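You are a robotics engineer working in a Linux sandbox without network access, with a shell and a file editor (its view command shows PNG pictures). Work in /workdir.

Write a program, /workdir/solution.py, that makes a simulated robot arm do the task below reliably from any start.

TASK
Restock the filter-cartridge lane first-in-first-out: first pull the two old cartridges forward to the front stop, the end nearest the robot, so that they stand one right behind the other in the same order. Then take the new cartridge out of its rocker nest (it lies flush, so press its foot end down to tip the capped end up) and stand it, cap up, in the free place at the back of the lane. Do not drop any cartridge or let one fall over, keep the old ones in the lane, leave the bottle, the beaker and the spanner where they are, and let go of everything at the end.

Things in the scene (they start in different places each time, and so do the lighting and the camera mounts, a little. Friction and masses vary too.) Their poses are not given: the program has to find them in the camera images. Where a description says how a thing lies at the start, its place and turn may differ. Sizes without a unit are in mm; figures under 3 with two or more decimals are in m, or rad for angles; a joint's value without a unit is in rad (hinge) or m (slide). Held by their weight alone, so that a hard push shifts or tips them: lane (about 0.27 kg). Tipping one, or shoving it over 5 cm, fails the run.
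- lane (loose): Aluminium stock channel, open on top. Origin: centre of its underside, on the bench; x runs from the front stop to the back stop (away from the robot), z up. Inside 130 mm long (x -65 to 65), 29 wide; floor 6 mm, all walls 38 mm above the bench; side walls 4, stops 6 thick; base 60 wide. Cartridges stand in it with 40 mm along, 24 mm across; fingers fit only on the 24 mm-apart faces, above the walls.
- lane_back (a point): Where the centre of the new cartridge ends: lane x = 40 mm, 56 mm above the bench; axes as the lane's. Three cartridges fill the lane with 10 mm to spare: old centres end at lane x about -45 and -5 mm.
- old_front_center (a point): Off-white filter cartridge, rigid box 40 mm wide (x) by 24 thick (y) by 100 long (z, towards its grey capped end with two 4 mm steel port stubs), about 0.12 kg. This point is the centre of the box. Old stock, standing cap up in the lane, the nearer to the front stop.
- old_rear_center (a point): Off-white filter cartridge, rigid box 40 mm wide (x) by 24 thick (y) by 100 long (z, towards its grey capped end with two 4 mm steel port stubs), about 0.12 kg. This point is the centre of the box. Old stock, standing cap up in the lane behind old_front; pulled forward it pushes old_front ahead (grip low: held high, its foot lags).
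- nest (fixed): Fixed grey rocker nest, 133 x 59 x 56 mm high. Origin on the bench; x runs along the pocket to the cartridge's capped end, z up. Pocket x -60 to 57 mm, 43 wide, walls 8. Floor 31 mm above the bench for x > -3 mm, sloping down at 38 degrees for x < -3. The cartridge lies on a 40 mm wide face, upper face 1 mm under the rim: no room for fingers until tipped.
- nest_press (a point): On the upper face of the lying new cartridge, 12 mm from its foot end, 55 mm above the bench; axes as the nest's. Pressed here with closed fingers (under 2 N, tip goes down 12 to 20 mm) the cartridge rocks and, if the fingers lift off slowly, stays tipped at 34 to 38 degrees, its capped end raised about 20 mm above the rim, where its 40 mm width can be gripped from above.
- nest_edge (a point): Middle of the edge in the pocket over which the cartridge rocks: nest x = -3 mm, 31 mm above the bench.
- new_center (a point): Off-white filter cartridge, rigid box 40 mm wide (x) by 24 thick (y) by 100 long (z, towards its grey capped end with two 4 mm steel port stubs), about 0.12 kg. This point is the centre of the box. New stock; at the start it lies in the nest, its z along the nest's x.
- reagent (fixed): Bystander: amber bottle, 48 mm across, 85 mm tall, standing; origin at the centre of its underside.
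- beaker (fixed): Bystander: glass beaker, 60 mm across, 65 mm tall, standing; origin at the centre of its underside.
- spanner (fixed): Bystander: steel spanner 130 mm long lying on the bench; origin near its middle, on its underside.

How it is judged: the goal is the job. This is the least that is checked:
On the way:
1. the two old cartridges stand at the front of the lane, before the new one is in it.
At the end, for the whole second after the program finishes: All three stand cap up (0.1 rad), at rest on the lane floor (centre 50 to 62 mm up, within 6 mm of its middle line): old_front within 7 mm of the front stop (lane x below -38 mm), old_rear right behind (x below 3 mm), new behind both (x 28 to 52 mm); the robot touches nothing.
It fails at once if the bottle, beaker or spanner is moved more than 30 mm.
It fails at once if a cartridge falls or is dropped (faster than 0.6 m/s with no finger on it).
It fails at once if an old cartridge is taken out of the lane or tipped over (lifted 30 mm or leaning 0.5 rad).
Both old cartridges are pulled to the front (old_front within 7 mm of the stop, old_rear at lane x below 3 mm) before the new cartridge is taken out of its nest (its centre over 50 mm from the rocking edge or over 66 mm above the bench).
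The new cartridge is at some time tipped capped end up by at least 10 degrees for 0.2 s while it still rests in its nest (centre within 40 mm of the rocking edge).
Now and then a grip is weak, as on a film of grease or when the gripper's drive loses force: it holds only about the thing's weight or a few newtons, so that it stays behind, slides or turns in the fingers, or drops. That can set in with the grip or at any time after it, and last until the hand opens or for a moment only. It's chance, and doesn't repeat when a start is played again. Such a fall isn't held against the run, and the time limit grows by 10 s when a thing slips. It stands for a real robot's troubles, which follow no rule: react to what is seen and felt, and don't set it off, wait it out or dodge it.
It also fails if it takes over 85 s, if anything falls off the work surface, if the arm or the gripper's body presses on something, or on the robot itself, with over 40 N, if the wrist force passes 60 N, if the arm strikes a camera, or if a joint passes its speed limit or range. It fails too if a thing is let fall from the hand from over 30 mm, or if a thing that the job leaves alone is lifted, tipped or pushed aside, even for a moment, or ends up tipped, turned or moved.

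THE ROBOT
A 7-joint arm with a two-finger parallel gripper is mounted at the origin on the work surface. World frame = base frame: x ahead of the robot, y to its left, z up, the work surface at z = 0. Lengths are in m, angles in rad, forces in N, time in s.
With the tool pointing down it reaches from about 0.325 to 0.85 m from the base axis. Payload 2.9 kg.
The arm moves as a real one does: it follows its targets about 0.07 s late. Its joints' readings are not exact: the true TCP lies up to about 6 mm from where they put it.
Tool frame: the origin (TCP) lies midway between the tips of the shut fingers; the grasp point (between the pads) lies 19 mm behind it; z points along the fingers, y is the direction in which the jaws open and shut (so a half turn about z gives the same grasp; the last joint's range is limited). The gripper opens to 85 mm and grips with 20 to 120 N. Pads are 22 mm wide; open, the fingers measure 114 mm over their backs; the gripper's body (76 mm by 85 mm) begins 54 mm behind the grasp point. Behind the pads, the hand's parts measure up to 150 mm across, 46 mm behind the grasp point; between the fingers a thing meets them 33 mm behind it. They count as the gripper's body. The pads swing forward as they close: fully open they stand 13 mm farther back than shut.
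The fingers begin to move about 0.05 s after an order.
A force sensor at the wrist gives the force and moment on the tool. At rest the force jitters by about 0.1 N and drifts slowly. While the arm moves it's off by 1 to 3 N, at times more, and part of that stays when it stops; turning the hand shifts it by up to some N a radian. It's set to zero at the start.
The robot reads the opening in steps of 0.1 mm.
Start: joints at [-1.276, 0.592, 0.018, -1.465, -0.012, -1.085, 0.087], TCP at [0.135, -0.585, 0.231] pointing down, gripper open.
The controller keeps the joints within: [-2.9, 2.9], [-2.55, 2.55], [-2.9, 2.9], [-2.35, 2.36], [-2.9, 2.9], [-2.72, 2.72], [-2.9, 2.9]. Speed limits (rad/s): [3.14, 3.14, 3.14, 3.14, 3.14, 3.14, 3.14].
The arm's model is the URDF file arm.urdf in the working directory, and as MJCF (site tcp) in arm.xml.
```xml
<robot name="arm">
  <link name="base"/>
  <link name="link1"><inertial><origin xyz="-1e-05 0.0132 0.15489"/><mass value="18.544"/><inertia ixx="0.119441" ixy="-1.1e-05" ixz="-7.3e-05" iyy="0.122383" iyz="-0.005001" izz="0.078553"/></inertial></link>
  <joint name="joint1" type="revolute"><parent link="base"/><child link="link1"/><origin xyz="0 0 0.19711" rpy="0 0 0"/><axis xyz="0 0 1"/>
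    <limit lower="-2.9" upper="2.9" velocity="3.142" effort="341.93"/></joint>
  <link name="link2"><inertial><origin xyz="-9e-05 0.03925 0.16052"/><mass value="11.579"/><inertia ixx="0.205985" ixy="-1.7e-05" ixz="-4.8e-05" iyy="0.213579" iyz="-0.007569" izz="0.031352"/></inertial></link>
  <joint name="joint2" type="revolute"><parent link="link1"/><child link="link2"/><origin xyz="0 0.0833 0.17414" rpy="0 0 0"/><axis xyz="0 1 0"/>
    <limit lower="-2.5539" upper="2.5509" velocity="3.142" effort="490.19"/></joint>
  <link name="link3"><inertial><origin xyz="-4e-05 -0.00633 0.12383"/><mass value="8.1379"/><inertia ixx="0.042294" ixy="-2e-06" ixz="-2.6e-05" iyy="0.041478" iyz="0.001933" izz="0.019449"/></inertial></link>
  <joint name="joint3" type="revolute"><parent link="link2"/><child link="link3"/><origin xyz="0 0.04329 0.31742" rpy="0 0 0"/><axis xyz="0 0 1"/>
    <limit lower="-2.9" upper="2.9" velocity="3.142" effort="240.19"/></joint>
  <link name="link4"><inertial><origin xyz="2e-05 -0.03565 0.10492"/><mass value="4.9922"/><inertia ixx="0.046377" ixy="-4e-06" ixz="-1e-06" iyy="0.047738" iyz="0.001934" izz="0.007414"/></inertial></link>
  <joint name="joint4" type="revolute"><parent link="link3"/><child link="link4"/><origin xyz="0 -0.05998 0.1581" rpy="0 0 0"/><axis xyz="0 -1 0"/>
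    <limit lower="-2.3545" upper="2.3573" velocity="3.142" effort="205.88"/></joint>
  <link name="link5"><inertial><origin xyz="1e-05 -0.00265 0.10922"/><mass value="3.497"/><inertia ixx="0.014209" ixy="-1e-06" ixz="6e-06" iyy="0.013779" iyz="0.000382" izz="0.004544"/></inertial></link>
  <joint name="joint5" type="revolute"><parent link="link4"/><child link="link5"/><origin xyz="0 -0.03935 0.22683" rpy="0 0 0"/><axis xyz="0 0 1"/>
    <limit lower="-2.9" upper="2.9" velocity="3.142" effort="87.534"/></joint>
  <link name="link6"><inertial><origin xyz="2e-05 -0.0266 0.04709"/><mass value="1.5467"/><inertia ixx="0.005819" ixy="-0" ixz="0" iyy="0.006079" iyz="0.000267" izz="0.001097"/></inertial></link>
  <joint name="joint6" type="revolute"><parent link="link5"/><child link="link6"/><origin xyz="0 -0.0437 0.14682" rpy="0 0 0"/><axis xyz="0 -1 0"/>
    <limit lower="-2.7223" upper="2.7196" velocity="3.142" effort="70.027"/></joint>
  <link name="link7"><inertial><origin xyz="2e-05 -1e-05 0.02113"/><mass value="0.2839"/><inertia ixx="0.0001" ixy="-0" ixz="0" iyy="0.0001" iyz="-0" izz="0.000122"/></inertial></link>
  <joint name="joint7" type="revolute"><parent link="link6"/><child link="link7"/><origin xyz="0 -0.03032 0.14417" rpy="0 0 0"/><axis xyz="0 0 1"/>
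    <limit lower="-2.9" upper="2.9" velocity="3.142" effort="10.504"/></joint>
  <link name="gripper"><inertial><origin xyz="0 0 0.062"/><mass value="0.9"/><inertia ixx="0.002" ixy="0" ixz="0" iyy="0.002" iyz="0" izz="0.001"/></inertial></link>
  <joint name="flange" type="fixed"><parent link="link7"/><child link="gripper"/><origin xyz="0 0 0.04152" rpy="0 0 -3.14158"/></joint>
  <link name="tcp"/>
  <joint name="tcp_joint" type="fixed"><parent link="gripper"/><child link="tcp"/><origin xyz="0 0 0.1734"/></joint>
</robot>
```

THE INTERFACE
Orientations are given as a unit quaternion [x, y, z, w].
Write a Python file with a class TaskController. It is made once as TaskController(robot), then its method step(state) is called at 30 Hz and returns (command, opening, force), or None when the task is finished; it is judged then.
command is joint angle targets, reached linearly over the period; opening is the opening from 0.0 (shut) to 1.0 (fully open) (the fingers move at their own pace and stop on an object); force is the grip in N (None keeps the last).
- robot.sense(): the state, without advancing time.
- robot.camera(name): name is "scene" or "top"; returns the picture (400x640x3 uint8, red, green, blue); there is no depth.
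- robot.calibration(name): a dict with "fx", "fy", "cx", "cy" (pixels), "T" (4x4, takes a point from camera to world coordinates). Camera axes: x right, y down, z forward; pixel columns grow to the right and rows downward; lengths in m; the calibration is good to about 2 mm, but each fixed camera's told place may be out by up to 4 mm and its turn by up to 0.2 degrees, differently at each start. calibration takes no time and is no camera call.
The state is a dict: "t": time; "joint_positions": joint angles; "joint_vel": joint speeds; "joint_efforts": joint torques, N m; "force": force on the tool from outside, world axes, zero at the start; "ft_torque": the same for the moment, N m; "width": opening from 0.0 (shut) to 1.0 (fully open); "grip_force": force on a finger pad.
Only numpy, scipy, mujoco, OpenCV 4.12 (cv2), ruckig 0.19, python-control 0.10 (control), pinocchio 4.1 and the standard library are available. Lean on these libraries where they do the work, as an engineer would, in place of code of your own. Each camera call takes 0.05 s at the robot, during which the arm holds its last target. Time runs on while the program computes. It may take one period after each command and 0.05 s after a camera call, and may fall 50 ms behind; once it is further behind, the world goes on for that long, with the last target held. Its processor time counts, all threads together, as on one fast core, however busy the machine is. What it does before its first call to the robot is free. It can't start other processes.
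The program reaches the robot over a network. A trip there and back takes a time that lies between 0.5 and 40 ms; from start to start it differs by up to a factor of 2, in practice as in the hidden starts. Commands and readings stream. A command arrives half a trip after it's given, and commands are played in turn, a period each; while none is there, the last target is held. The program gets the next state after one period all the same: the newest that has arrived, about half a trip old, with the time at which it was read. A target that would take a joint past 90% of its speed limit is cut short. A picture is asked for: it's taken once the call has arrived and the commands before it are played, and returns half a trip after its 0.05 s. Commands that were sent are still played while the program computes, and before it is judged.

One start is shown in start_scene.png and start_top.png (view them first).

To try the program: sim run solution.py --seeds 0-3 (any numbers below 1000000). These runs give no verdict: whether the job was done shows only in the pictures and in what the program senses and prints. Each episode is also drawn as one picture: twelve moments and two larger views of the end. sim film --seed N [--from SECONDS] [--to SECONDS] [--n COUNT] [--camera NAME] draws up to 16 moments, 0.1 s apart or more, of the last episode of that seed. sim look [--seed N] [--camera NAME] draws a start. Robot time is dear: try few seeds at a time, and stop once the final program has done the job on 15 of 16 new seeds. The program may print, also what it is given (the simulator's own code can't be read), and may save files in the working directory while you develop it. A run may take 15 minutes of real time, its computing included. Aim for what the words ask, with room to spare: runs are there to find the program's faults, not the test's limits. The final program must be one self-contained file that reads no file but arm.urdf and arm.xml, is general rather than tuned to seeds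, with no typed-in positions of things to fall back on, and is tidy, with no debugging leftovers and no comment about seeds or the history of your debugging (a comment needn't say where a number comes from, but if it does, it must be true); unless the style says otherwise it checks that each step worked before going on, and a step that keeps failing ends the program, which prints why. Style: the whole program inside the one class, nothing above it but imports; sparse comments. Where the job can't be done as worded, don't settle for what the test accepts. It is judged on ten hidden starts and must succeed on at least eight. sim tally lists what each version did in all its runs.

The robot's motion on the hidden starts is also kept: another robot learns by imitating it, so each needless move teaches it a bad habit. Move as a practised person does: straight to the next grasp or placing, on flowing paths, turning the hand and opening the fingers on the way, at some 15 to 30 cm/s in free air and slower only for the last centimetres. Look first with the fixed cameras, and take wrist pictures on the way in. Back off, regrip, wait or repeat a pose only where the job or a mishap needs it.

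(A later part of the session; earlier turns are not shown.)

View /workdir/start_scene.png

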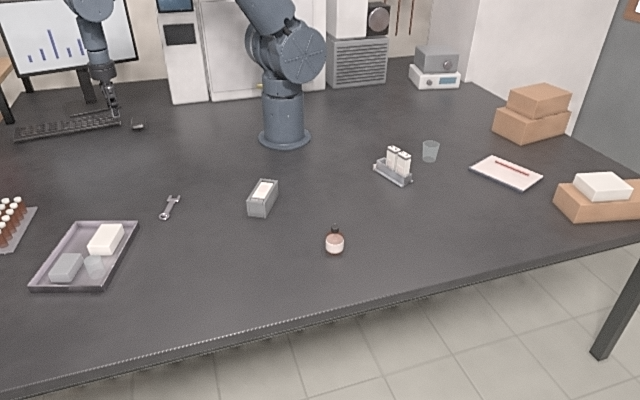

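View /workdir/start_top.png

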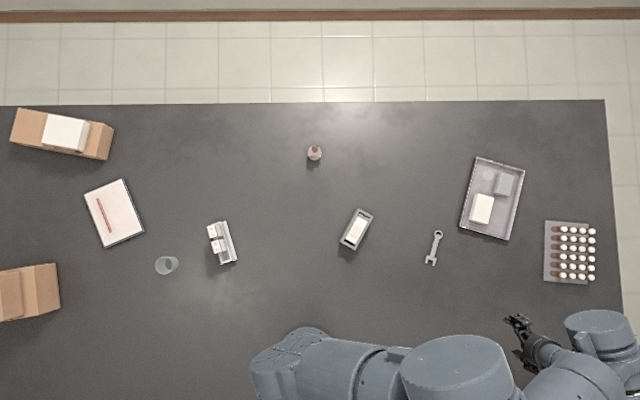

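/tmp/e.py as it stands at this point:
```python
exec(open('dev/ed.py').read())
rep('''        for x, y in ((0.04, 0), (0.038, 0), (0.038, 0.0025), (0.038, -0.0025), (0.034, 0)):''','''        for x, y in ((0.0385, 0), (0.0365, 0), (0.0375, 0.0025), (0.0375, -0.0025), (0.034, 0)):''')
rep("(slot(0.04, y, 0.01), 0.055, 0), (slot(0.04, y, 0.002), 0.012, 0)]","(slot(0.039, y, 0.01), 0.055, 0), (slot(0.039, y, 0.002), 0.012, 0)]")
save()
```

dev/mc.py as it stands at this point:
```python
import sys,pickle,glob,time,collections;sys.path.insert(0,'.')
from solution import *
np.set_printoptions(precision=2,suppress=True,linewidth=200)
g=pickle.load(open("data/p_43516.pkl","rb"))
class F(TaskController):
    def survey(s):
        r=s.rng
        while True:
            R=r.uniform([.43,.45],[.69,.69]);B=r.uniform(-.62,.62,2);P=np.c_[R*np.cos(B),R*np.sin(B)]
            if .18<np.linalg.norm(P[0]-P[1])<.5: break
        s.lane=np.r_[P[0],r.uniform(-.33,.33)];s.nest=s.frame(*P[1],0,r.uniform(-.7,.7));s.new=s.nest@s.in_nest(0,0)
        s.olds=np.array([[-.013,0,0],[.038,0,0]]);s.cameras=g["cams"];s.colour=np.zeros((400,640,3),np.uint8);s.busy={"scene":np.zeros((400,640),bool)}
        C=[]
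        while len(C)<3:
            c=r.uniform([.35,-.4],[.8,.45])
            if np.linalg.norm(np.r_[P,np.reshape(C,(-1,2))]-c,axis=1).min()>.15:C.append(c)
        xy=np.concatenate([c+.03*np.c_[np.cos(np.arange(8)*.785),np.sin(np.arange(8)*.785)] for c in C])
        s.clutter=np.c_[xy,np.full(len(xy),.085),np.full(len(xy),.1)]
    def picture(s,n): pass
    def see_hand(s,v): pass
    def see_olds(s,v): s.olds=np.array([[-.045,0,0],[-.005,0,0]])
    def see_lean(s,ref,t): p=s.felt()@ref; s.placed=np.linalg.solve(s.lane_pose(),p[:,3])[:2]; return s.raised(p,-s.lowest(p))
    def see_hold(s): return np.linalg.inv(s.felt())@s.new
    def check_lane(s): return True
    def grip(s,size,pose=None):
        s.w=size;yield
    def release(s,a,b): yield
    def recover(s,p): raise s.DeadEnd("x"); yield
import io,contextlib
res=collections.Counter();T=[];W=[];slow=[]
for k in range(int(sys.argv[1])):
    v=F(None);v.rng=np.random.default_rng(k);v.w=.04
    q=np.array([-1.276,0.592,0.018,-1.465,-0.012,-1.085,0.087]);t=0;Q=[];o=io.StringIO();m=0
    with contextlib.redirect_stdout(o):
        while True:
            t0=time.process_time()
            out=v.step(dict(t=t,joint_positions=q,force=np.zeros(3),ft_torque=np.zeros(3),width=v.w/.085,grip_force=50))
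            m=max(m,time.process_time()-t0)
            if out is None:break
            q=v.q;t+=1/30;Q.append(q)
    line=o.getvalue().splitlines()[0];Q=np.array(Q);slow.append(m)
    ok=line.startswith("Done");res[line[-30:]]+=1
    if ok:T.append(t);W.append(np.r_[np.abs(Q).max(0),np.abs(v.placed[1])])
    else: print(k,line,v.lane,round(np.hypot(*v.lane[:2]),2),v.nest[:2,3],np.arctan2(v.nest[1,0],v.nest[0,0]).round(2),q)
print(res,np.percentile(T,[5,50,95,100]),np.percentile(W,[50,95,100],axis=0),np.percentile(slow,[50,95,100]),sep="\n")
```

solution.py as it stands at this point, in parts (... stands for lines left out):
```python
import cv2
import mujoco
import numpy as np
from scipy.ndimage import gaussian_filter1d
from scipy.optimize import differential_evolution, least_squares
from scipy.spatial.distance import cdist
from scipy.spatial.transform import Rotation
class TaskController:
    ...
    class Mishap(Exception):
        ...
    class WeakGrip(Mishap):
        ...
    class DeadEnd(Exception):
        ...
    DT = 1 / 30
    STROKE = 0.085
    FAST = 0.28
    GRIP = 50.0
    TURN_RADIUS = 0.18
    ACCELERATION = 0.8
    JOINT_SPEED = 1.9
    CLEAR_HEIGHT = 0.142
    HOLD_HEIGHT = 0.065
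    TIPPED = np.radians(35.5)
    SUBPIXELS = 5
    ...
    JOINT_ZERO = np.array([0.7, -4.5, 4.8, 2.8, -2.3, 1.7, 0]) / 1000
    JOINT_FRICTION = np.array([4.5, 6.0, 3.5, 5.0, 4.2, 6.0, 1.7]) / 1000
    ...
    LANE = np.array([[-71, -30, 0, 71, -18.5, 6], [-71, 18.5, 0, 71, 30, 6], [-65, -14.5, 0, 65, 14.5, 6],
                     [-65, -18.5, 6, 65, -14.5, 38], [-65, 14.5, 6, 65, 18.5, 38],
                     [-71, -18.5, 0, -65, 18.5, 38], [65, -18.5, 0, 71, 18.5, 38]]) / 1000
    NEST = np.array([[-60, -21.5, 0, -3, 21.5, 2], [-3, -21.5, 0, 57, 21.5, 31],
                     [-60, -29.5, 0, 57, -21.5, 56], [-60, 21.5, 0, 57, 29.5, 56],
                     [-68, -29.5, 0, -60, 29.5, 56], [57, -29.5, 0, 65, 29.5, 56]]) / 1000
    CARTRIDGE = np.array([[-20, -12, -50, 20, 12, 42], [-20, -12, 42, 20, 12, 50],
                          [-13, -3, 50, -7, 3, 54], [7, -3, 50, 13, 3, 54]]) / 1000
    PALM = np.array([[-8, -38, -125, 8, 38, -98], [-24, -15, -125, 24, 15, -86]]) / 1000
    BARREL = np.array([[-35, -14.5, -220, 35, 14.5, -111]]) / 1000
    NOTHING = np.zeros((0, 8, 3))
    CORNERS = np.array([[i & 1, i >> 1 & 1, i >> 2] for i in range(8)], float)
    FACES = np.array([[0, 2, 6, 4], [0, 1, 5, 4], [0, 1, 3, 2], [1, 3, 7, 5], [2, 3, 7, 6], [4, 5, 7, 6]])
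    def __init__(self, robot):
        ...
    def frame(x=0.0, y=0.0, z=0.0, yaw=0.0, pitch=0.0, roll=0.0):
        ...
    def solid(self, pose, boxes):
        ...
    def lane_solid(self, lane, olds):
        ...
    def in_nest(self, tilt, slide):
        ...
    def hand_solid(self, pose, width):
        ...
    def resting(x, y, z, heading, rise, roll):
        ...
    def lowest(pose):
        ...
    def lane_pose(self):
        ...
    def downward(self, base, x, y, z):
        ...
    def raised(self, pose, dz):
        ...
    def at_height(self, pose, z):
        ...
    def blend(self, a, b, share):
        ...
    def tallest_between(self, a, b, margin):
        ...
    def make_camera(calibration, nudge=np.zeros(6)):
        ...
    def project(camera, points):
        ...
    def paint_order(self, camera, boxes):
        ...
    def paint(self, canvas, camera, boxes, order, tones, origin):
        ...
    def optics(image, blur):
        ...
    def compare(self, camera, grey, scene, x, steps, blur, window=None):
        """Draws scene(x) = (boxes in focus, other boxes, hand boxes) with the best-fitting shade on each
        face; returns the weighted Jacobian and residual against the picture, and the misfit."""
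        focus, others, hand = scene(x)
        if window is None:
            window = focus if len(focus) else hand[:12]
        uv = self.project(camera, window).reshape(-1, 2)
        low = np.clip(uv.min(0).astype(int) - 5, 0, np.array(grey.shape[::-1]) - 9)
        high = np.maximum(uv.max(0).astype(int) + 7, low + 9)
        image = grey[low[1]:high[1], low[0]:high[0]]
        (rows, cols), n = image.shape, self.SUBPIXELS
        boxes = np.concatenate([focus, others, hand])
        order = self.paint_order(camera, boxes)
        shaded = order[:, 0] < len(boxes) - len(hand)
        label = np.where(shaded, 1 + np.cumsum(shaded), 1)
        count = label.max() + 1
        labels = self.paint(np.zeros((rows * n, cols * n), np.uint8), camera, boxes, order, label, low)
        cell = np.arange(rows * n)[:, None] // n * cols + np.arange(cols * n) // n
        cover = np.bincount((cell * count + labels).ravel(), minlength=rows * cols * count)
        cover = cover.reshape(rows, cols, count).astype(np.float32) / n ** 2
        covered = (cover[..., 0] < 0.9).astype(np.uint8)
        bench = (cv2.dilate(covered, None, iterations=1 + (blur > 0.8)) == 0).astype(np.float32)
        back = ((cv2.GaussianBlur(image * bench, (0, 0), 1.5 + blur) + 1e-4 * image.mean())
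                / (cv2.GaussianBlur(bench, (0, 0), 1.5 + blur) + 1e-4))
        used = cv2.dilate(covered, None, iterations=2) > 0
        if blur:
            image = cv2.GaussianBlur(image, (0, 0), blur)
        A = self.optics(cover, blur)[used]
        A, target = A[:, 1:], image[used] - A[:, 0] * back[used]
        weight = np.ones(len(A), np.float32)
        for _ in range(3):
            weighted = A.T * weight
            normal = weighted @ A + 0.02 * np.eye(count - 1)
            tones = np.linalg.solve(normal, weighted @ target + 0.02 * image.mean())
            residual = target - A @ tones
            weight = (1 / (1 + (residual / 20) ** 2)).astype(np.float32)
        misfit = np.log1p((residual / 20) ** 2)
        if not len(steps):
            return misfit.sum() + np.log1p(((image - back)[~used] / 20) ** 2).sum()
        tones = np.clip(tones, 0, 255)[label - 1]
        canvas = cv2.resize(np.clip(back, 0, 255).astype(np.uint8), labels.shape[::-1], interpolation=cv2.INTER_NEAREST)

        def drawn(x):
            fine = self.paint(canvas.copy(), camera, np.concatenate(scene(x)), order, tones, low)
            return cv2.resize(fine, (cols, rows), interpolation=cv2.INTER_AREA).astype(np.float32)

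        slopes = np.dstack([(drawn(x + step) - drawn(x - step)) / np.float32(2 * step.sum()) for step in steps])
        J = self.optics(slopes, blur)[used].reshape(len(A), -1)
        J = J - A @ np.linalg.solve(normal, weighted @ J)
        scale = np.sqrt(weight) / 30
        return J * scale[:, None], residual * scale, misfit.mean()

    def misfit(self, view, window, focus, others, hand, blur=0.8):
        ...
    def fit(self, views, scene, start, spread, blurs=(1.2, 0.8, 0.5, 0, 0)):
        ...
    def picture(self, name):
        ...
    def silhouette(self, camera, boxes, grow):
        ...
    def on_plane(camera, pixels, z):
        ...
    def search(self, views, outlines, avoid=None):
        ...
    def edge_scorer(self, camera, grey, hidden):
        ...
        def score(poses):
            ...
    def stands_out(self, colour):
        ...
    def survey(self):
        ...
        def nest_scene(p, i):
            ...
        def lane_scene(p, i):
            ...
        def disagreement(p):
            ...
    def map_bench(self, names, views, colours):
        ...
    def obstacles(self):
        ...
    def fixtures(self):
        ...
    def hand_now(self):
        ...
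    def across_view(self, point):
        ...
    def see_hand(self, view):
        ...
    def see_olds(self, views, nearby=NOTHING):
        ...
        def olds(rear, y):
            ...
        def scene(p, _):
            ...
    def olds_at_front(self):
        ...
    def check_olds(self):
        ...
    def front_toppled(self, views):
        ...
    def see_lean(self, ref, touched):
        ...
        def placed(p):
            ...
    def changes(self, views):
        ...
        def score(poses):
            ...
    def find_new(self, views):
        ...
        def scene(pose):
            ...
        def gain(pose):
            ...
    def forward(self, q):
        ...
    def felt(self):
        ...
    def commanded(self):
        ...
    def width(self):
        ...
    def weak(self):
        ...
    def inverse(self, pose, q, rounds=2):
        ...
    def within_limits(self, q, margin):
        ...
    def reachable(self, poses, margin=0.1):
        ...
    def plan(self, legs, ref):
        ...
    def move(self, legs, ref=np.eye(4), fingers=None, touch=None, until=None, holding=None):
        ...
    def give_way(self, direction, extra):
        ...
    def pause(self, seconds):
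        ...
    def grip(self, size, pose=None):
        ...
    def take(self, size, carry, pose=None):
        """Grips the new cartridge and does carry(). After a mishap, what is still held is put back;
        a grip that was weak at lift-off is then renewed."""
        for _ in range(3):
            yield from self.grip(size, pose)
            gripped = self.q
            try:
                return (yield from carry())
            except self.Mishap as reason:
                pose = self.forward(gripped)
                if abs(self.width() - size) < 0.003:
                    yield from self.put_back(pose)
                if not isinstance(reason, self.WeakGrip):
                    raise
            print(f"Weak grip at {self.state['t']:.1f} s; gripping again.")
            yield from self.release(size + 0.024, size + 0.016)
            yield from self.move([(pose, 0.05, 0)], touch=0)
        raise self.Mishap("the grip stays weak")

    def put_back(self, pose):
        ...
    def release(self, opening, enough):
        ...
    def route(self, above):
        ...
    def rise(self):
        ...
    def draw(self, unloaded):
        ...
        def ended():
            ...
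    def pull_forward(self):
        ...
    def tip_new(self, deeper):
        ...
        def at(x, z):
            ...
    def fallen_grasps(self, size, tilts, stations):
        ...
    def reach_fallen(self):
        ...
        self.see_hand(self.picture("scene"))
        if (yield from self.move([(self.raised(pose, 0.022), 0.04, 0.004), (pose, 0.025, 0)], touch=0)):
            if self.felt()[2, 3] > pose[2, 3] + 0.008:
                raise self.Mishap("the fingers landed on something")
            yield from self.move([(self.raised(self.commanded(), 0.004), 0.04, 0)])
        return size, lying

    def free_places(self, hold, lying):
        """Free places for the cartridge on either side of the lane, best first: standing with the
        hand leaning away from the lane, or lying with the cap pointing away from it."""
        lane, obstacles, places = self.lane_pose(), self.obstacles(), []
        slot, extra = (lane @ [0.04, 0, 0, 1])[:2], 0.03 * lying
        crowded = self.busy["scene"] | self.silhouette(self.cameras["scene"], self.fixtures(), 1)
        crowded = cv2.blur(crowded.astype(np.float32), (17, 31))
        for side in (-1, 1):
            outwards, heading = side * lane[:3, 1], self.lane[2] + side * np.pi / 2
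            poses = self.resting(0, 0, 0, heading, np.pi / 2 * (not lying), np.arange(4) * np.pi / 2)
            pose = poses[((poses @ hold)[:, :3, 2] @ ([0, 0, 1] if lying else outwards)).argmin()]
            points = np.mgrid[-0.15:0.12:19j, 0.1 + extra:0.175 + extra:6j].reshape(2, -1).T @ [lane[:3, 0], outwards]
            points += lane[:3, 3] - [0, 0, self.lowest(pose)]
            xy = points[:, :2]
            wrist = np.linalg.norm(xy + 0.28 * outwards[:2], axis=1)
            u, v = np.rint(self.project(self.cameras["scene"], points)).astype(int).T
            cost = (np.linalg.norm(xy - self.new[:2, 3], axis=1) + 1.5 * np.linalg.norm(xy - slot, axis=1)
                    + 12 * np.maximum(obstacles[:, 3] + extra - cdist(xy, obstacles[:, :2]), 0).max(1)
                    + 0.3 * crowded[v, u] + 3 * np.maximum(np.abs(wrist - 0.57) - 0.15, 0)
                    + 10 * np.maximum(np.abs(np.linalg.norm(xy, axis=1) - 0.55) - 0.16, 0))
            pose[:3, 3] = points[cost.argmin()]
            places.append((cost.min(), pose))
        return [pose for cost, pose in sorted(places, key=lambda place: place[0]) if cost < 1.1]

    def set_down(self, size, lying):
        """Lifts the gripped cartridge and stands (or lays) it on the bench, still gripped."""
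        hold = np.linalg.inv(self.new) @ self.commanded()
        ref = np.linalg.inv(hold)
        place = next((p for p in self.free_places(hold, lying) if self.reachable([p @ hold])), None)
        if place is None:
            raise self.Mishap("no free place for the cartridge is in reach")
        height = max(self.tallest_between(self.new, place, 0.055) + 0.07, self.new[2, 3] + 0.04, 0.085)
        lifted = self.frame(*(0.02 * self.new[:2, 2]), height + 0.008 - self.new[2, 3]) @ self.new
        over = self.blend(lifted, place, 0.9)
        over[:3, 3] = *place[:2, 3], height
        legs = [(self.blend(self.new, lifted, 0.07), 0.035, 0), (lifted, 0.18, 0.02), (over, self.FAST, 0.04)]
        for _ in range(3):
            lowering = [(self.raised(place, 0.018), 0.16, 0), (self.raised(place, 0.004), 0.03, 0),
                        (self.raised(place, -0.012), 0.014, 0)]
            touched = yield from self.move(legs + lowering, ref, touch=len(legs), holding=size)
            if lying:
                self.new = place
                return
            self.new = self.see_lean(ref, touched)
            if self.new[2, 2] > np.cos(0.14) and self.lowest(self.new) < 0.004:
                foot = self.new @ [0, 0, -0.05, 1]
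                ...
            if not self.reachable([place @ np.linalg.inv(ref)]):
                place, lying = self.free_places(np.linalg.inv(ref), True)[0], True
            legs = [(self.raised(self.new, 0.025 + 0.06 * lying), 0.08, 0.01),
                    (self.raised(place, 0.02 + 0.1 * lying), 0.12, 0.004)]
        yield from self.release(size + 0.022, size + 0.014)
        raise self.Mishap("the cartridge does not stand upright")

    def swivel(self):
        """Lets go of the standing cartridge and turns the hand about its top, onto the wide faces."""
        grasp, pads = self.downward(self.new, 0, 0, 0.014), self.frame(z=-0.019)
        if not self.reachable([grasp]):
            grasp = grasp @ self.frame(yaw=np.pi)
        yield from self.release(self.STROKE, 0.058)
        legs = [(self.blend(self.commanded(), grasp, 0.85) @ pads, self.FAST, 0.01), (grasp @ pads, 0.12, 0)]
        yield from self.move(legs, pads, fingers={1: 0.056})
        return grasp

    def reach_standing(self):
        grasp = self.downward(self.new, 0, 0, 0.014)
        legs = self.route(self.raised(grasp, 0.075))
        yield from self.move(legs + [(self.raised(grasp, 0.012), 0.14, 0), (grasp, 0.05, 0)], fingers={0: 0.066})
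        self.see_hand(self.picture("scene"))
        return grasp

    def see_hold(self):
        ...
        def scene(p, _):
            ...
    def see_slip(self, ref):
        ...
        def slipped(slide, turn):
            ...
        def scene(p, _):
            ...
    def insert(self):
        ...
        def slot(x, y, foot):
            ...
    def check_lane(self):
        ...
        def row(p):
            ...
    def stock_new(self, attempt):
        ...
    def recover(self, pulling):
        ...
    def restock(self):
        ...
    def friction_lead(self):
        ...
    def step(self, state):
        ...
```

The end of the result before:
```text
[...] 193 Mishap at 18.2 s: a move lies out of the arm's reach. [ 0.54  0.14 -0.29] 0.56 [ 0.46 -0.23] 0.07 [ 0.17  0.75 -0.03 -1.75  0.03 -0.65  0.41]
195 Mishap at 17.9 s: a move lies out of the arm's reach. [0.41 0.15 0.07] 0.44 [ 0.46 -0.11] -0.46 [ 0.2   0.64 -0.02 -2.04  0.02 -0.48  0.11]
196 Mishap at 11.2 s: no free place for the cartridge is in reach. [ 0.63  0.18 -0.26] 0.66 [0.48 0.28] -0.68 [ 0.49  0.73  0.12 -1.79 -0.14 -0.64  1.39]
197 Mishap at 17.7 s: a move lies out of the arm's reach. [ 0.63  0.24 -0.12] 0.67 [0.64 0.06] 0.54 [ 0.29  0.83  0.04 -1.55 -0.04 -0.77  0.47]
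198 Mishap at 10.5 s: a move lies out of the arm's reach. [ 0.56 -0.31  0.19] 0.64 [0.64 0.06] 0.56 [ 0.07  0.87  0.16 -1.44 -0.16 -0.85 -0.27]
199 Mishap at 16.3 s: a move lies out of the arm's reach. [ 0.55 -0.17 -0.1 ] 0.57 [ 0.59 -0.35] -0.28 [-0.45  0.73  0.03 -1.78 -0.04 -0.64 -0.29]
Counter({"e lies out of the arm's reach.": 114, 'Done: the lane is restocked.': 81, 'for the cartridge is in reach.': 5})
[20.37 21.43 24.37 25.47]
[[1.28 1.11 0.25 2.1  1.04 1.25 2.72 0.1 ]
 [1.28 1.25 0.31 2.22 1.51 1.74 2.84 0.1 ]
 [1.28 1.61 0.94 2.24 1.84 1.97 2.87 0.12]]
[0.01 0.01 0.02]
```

```bash
cd /workdir && cat > /tmp/e.py <<'E'
exec(open('dev/ed.py').read())
cut('    def free_places','''        for _ in range(3):
            lowering = [(self.raised(place, 0.018)''','''    def free_places(self, hold, lying):
        """Free places for the cartridge on either side of the lane, best first: standing with the
        hand leaning away from the lane, or lying with the cap pointing away from it."""
        lane, obstacles, places = self.lane_pose(), self.obstacles(), []
        slot, extra = (lane @ [0.04, 0, 0, 1])[:2], 0.03 * lying
        crowded = self.busy["scene"] | self.silhouette(self.cameras["scene"], self.fixtures(), 1)
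        crowded = cv2.blur(crowded.astype(np.float32), (17, 31))
        for side in (-1, 1):
            grid = np.mgrid[-0.15:0.12:19j, 0.1 + extra:0.175 + extra:6j].reshape(2, -1).T
            xy = grid * [1, side] @ lane[:2, :2].T + lane[:2, 3]
            u, v = np.rint(self.project(self.cameras["scene"], np.c_[xy, np.full(len(xy), 0.05)])).astype(int).T
            cost = (np.linalg.norm(xy - self.new[:2, 3], axis=1) + 1.5 * np.linalg.norm(xy - slot, axis=1)
                    + 12 * np.maximum(obstacles[:, 3] + extra - cdist(xy, obstacles[:, :2]), 0).max(1)
                    + 0.3 * crowded[v, u] + 10 * np.maximum(np.abs(np.linalg.norm(xy, axis=1) - 0.55) - 0.16, 0))
            for skew in (0, -0.3, 0.3, -0.6, 0.6):
                heading = self.lane[2] + side * np.pi / 2 + skew
                outwards = np.array([np.cos(heading), np.sin(heading), 0])
                poses = self.resting(0, 0, 0, heading, np.pi / 2 * (not lying), np.arange(4) * np.pi / 2)
                pose = poses[((poses @ hold)[:, :3, 2] @ ([0, 0, 1] if lying else outwards)).argmin()]
                wrist = np.linalg.norm(xy + 0.28 * outwards[:2], axis=1)
                total = cost + 3 * np.maximum(np.abs(wrist - 0.57) - 0.15, 0) + 0.1 * abs(skew)
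                pose[:3, 3] = *xy[total.argmin()], -self.lowest(pose)
                places.append((total.min(), pose))
        return [pose for cost, pose in sorted(places, key=lambda place: place[0]) if cost < 1.15]

    def set_down(self, size, lying):
        """Lifts the gripped cartridge and stands (or lays) it on the bench, still gripped."""
        hold = np.linalg.inv(self.new) @ self.commanded()
        ref = np.linalg.inv(hold)
        for place in self.free_places(hold, lying):
            height = max(self.tallest_between(self.new, place, 0.055) + 0.07, self.new[2, 3] + 0.04, 0.085)
            lifted = self.frame(*(0.02 * self.new[:2, 2]), height + 0.008 - self.new[2, 3]) @ self.new
            over = self.blend(lifted, place, 0.9)
            over[:3, 3] = *place[:2, 3], height
            way = [pose @ hold for pose in (lifted, over, place)]
            if self.reachable(way if lying else way + [self.top_grasp(place)]):
                break
        else:
            raise self.Mishap("no free place for the cartridge is in reach")
        legs = [(self.blend(self.new, lifted, 0.07), 0.035, 0), (lifted, 0.18, 0.02), (over, self.FAST, 0.04)]
''')
rep('''    def swivel(self):''','''    def top_grasp(self, cartridge):
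        return self.downward(cartridge, 0, 0, 0.014)

    def swivel(self):''')
rep('''        grasp, pads = self.downward(self.new, 0, 0, 0.014), self.frame(z=-0.019)
        if not self.reachable([grasp]):''','''        grasp, pads = self.top_grasp(self.new), self.frame(z=-0.019)
        if not self.reachable([grasp], 0.02):''')
rep('''        grasp = self.downward(self.new, 0, 0, 0.014)''','''        grasp = self.top_grasp(self.new)''')
save()
E
python /tmp/e.py
python - <<'E'
s=open('/workdir/dev/mc.py').read()
s=s.replace("def see_hold(s): return","def see_hold(s): t=s.felt(); s.new=s.frame(*s.new[:3,3],np.arctan2(t[1,0],t[0,0])); return")
open('/workdir/dev/mc.py','w').write(s)
E
OMP_NUM_THREADS=1 python dev/mc.py 400
```

```text
Counter({'Done: the lane is restocked.': 400})
[20.5  21.67 23.17 24.23]
[[1.28 1.08 0.27 2.06 0.87 1.24 2.52 0.1 ]
 [1.28 1.21 0.34 2.2  1.41 1.57 2.79 0.13]
 [1.28 1.23 0.43 2.26 1.75 1.69 2.82 0.17]]
[0.02 0.02 0.03]
```

```bash
cd /workdir && python - <<'E'
s=open('dev/mc.py').read()
s=s.replace("        xy=np.concatenate([c+.03","        s.C=np.array(C)\n        xy=np.concatenate([c+.03")
s=s.replace("    def recover(","""    phase=None;ref=None
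    def move(s,legs,ref=np.eye(4),**k):
        s.ref=ref if k.get("holding") else None
        return (yield from super().move(legs,ref,**k))
    def set_down(s,*a): s.phase="down"; yield from super().set_down(*a)
    def swivel(s): s.phase="swivel"; return (yield from super().swivel())
    def insert(s): s.phase="insert"; yield from super().insert(); s.phase=None
    def clear(s,D):
        if not s.phase: return
        T=s.commanded();w=dict(down=.04,swivel=s.opening,insert=.024)[s.phase]
        G=np.mgrid[0:1:3j,0:1:3j,0:1:5j].reshape(3,-1).T
        def pts(b): return (b[:,None,0]+G@(b[:,[1,2,4]]-b[:,:1])).reshape(-1,3)
        H=pts(s.hand_solid(T,w));P=pts(s.solid(T@s.ref,s.CARTRIDGE[:2])) if s.ref is not None else None
        def box(p,F,b):
            l=(p-F[:3,3])@F[:3,:3];return np.linalg.norm(np.maximum(np.maximum(b[:3]-l,l-b[3:]),0),axis=1).min()
        def cyl(p): return np.hypot(np.maximum(cdist(p[:,:2],s.C).min(1)-.03,0),np.maximum(p[:,2]-.085,0)).min()
        L=s.lane_pose();nb=np.array([-.068,-.03,0,.065,.03,.056]);ob=np.array([-.065,-.012,0,.015,.012,.11]);lb=np.array([-.071,-.0185,0,.071,.0185,.038])
        away=np.linalg.norm(T[:2,3]-s.nest[:2,3])>.06; far=abs(np.linalg.solve(L,T[:,3])[1])>.02
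        for n,p in(("hand",H),("cart",P)):
            if p is None: continue
            d={"by":cyl(p),"bench":p[:,2].min() if n=="hand" else 1}
            if away:d["nest"]=box(p,s.nest,nb)
            if far:d["olds"]=box(p,L,ob);d["lane"]=box(p,L,lb)
            for a,x in d.items(): key=(s.phase,n,a);D[key]=min(D.get(key,1),x)
    def recover(""")
s=s.replace("q=v.q;t+=1/30;Q.append(q)","q=v.q;t+=1/30;Q.append(q)\n            if len(Q)%2:v.clear(D)").replace("m=0\n","m=0;D={};DD.append(D)\n").replace("res=collections","DD=[];res=collections")
s+='''
for key in sorted(DD[0]):
    x=np.array([D.get(key,1) for D in DD])*1e3;print(key,np.percentile(x,[0,2,10,50]).round(),x.argmin())
'''
open('dev/mc2.py','w').write(s)
E
OMP_NUM_THREADS=1 python dev/mc2.py 300
```

```text
Counter({'Done: the lane is restocked.': 300})
[20.37 21.63 23.17 24.23]
[[1.28 1.08 0.27 2.07 0.89 1.22 2.52 0.1 ]
 [1.28 1.21 0.34 2.2  1.41 1.58 2.79 0.13]
 [1.28 1.23 0.41 2.26 1.75 1.68 2.82 0.16]]
[0.02 0.03 0.03]
('down', 'cart', 'bench') [1000. 1000. 1000. 1000.] 0
('down', 'cart', 'by') [ 19.  29.  60. 121.] 285
('down', 'cart', 'lane') [41. 59. 64. 69.] 125
('down', 'cart', 'nest') [19. 21. 22. 28.] 207
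('down', 'cart', 'olds') [19. 20. 66. 75.] 76
('down', 'hand', 'bench') [66. 66. 66. 66.] 217
('down', 'hand', 'by') [ 5. 22. 33. 99.] 227
('down', 'hand', 'lane') [76. 76. 84. 92.] 55
('down', 'hand', 'nest') [28. 30. 35. 74.] 117
('down', 'hand', 'olds') [65. 70. 78. 87.] 176
('insert', 'cart', 'bench') [1000. 1000. 1000. 1000.] 0
('insert', 'cart', 'by') [ 30.  47.  69. 128.] 227
('insert', 'cart', 'lane') [30. 30. 30. 30.] 251
('insert', 'cart', 'nest') [ 31.  36.  47. 127.] 116
('insert', 'cart', 'olds') [13. 13. 13. 14.] 21
('insert', 'hand', 'bench') [69. 69. 69. 69.] 9
('insert', 'hand', 'by') [ 42.  66.  77. 121.] 227
('insert', 'hand', 'lane') [64. 64. 64. 65.] 198
('insert', 'hand', 'nest') [ 30.  41.  49. 115.] 241
('insert', 'hand', 'olds') [34. 35. 36. 37.] 117
('swivel', 'hand', 'bench') [62. 63. 63. 63.] 256
('swivel', 'hand', 'by') [  5.  21.  28. 109.] 227
('swivel', 'hand', 'lane') [54. 54. 54. 54.] 198
('swivel', 'hand', 'nest') [12. 21. 29. 69.] 241
('swivel', 'hand', 'olds') [30. 30. 31. 31.] 198
```

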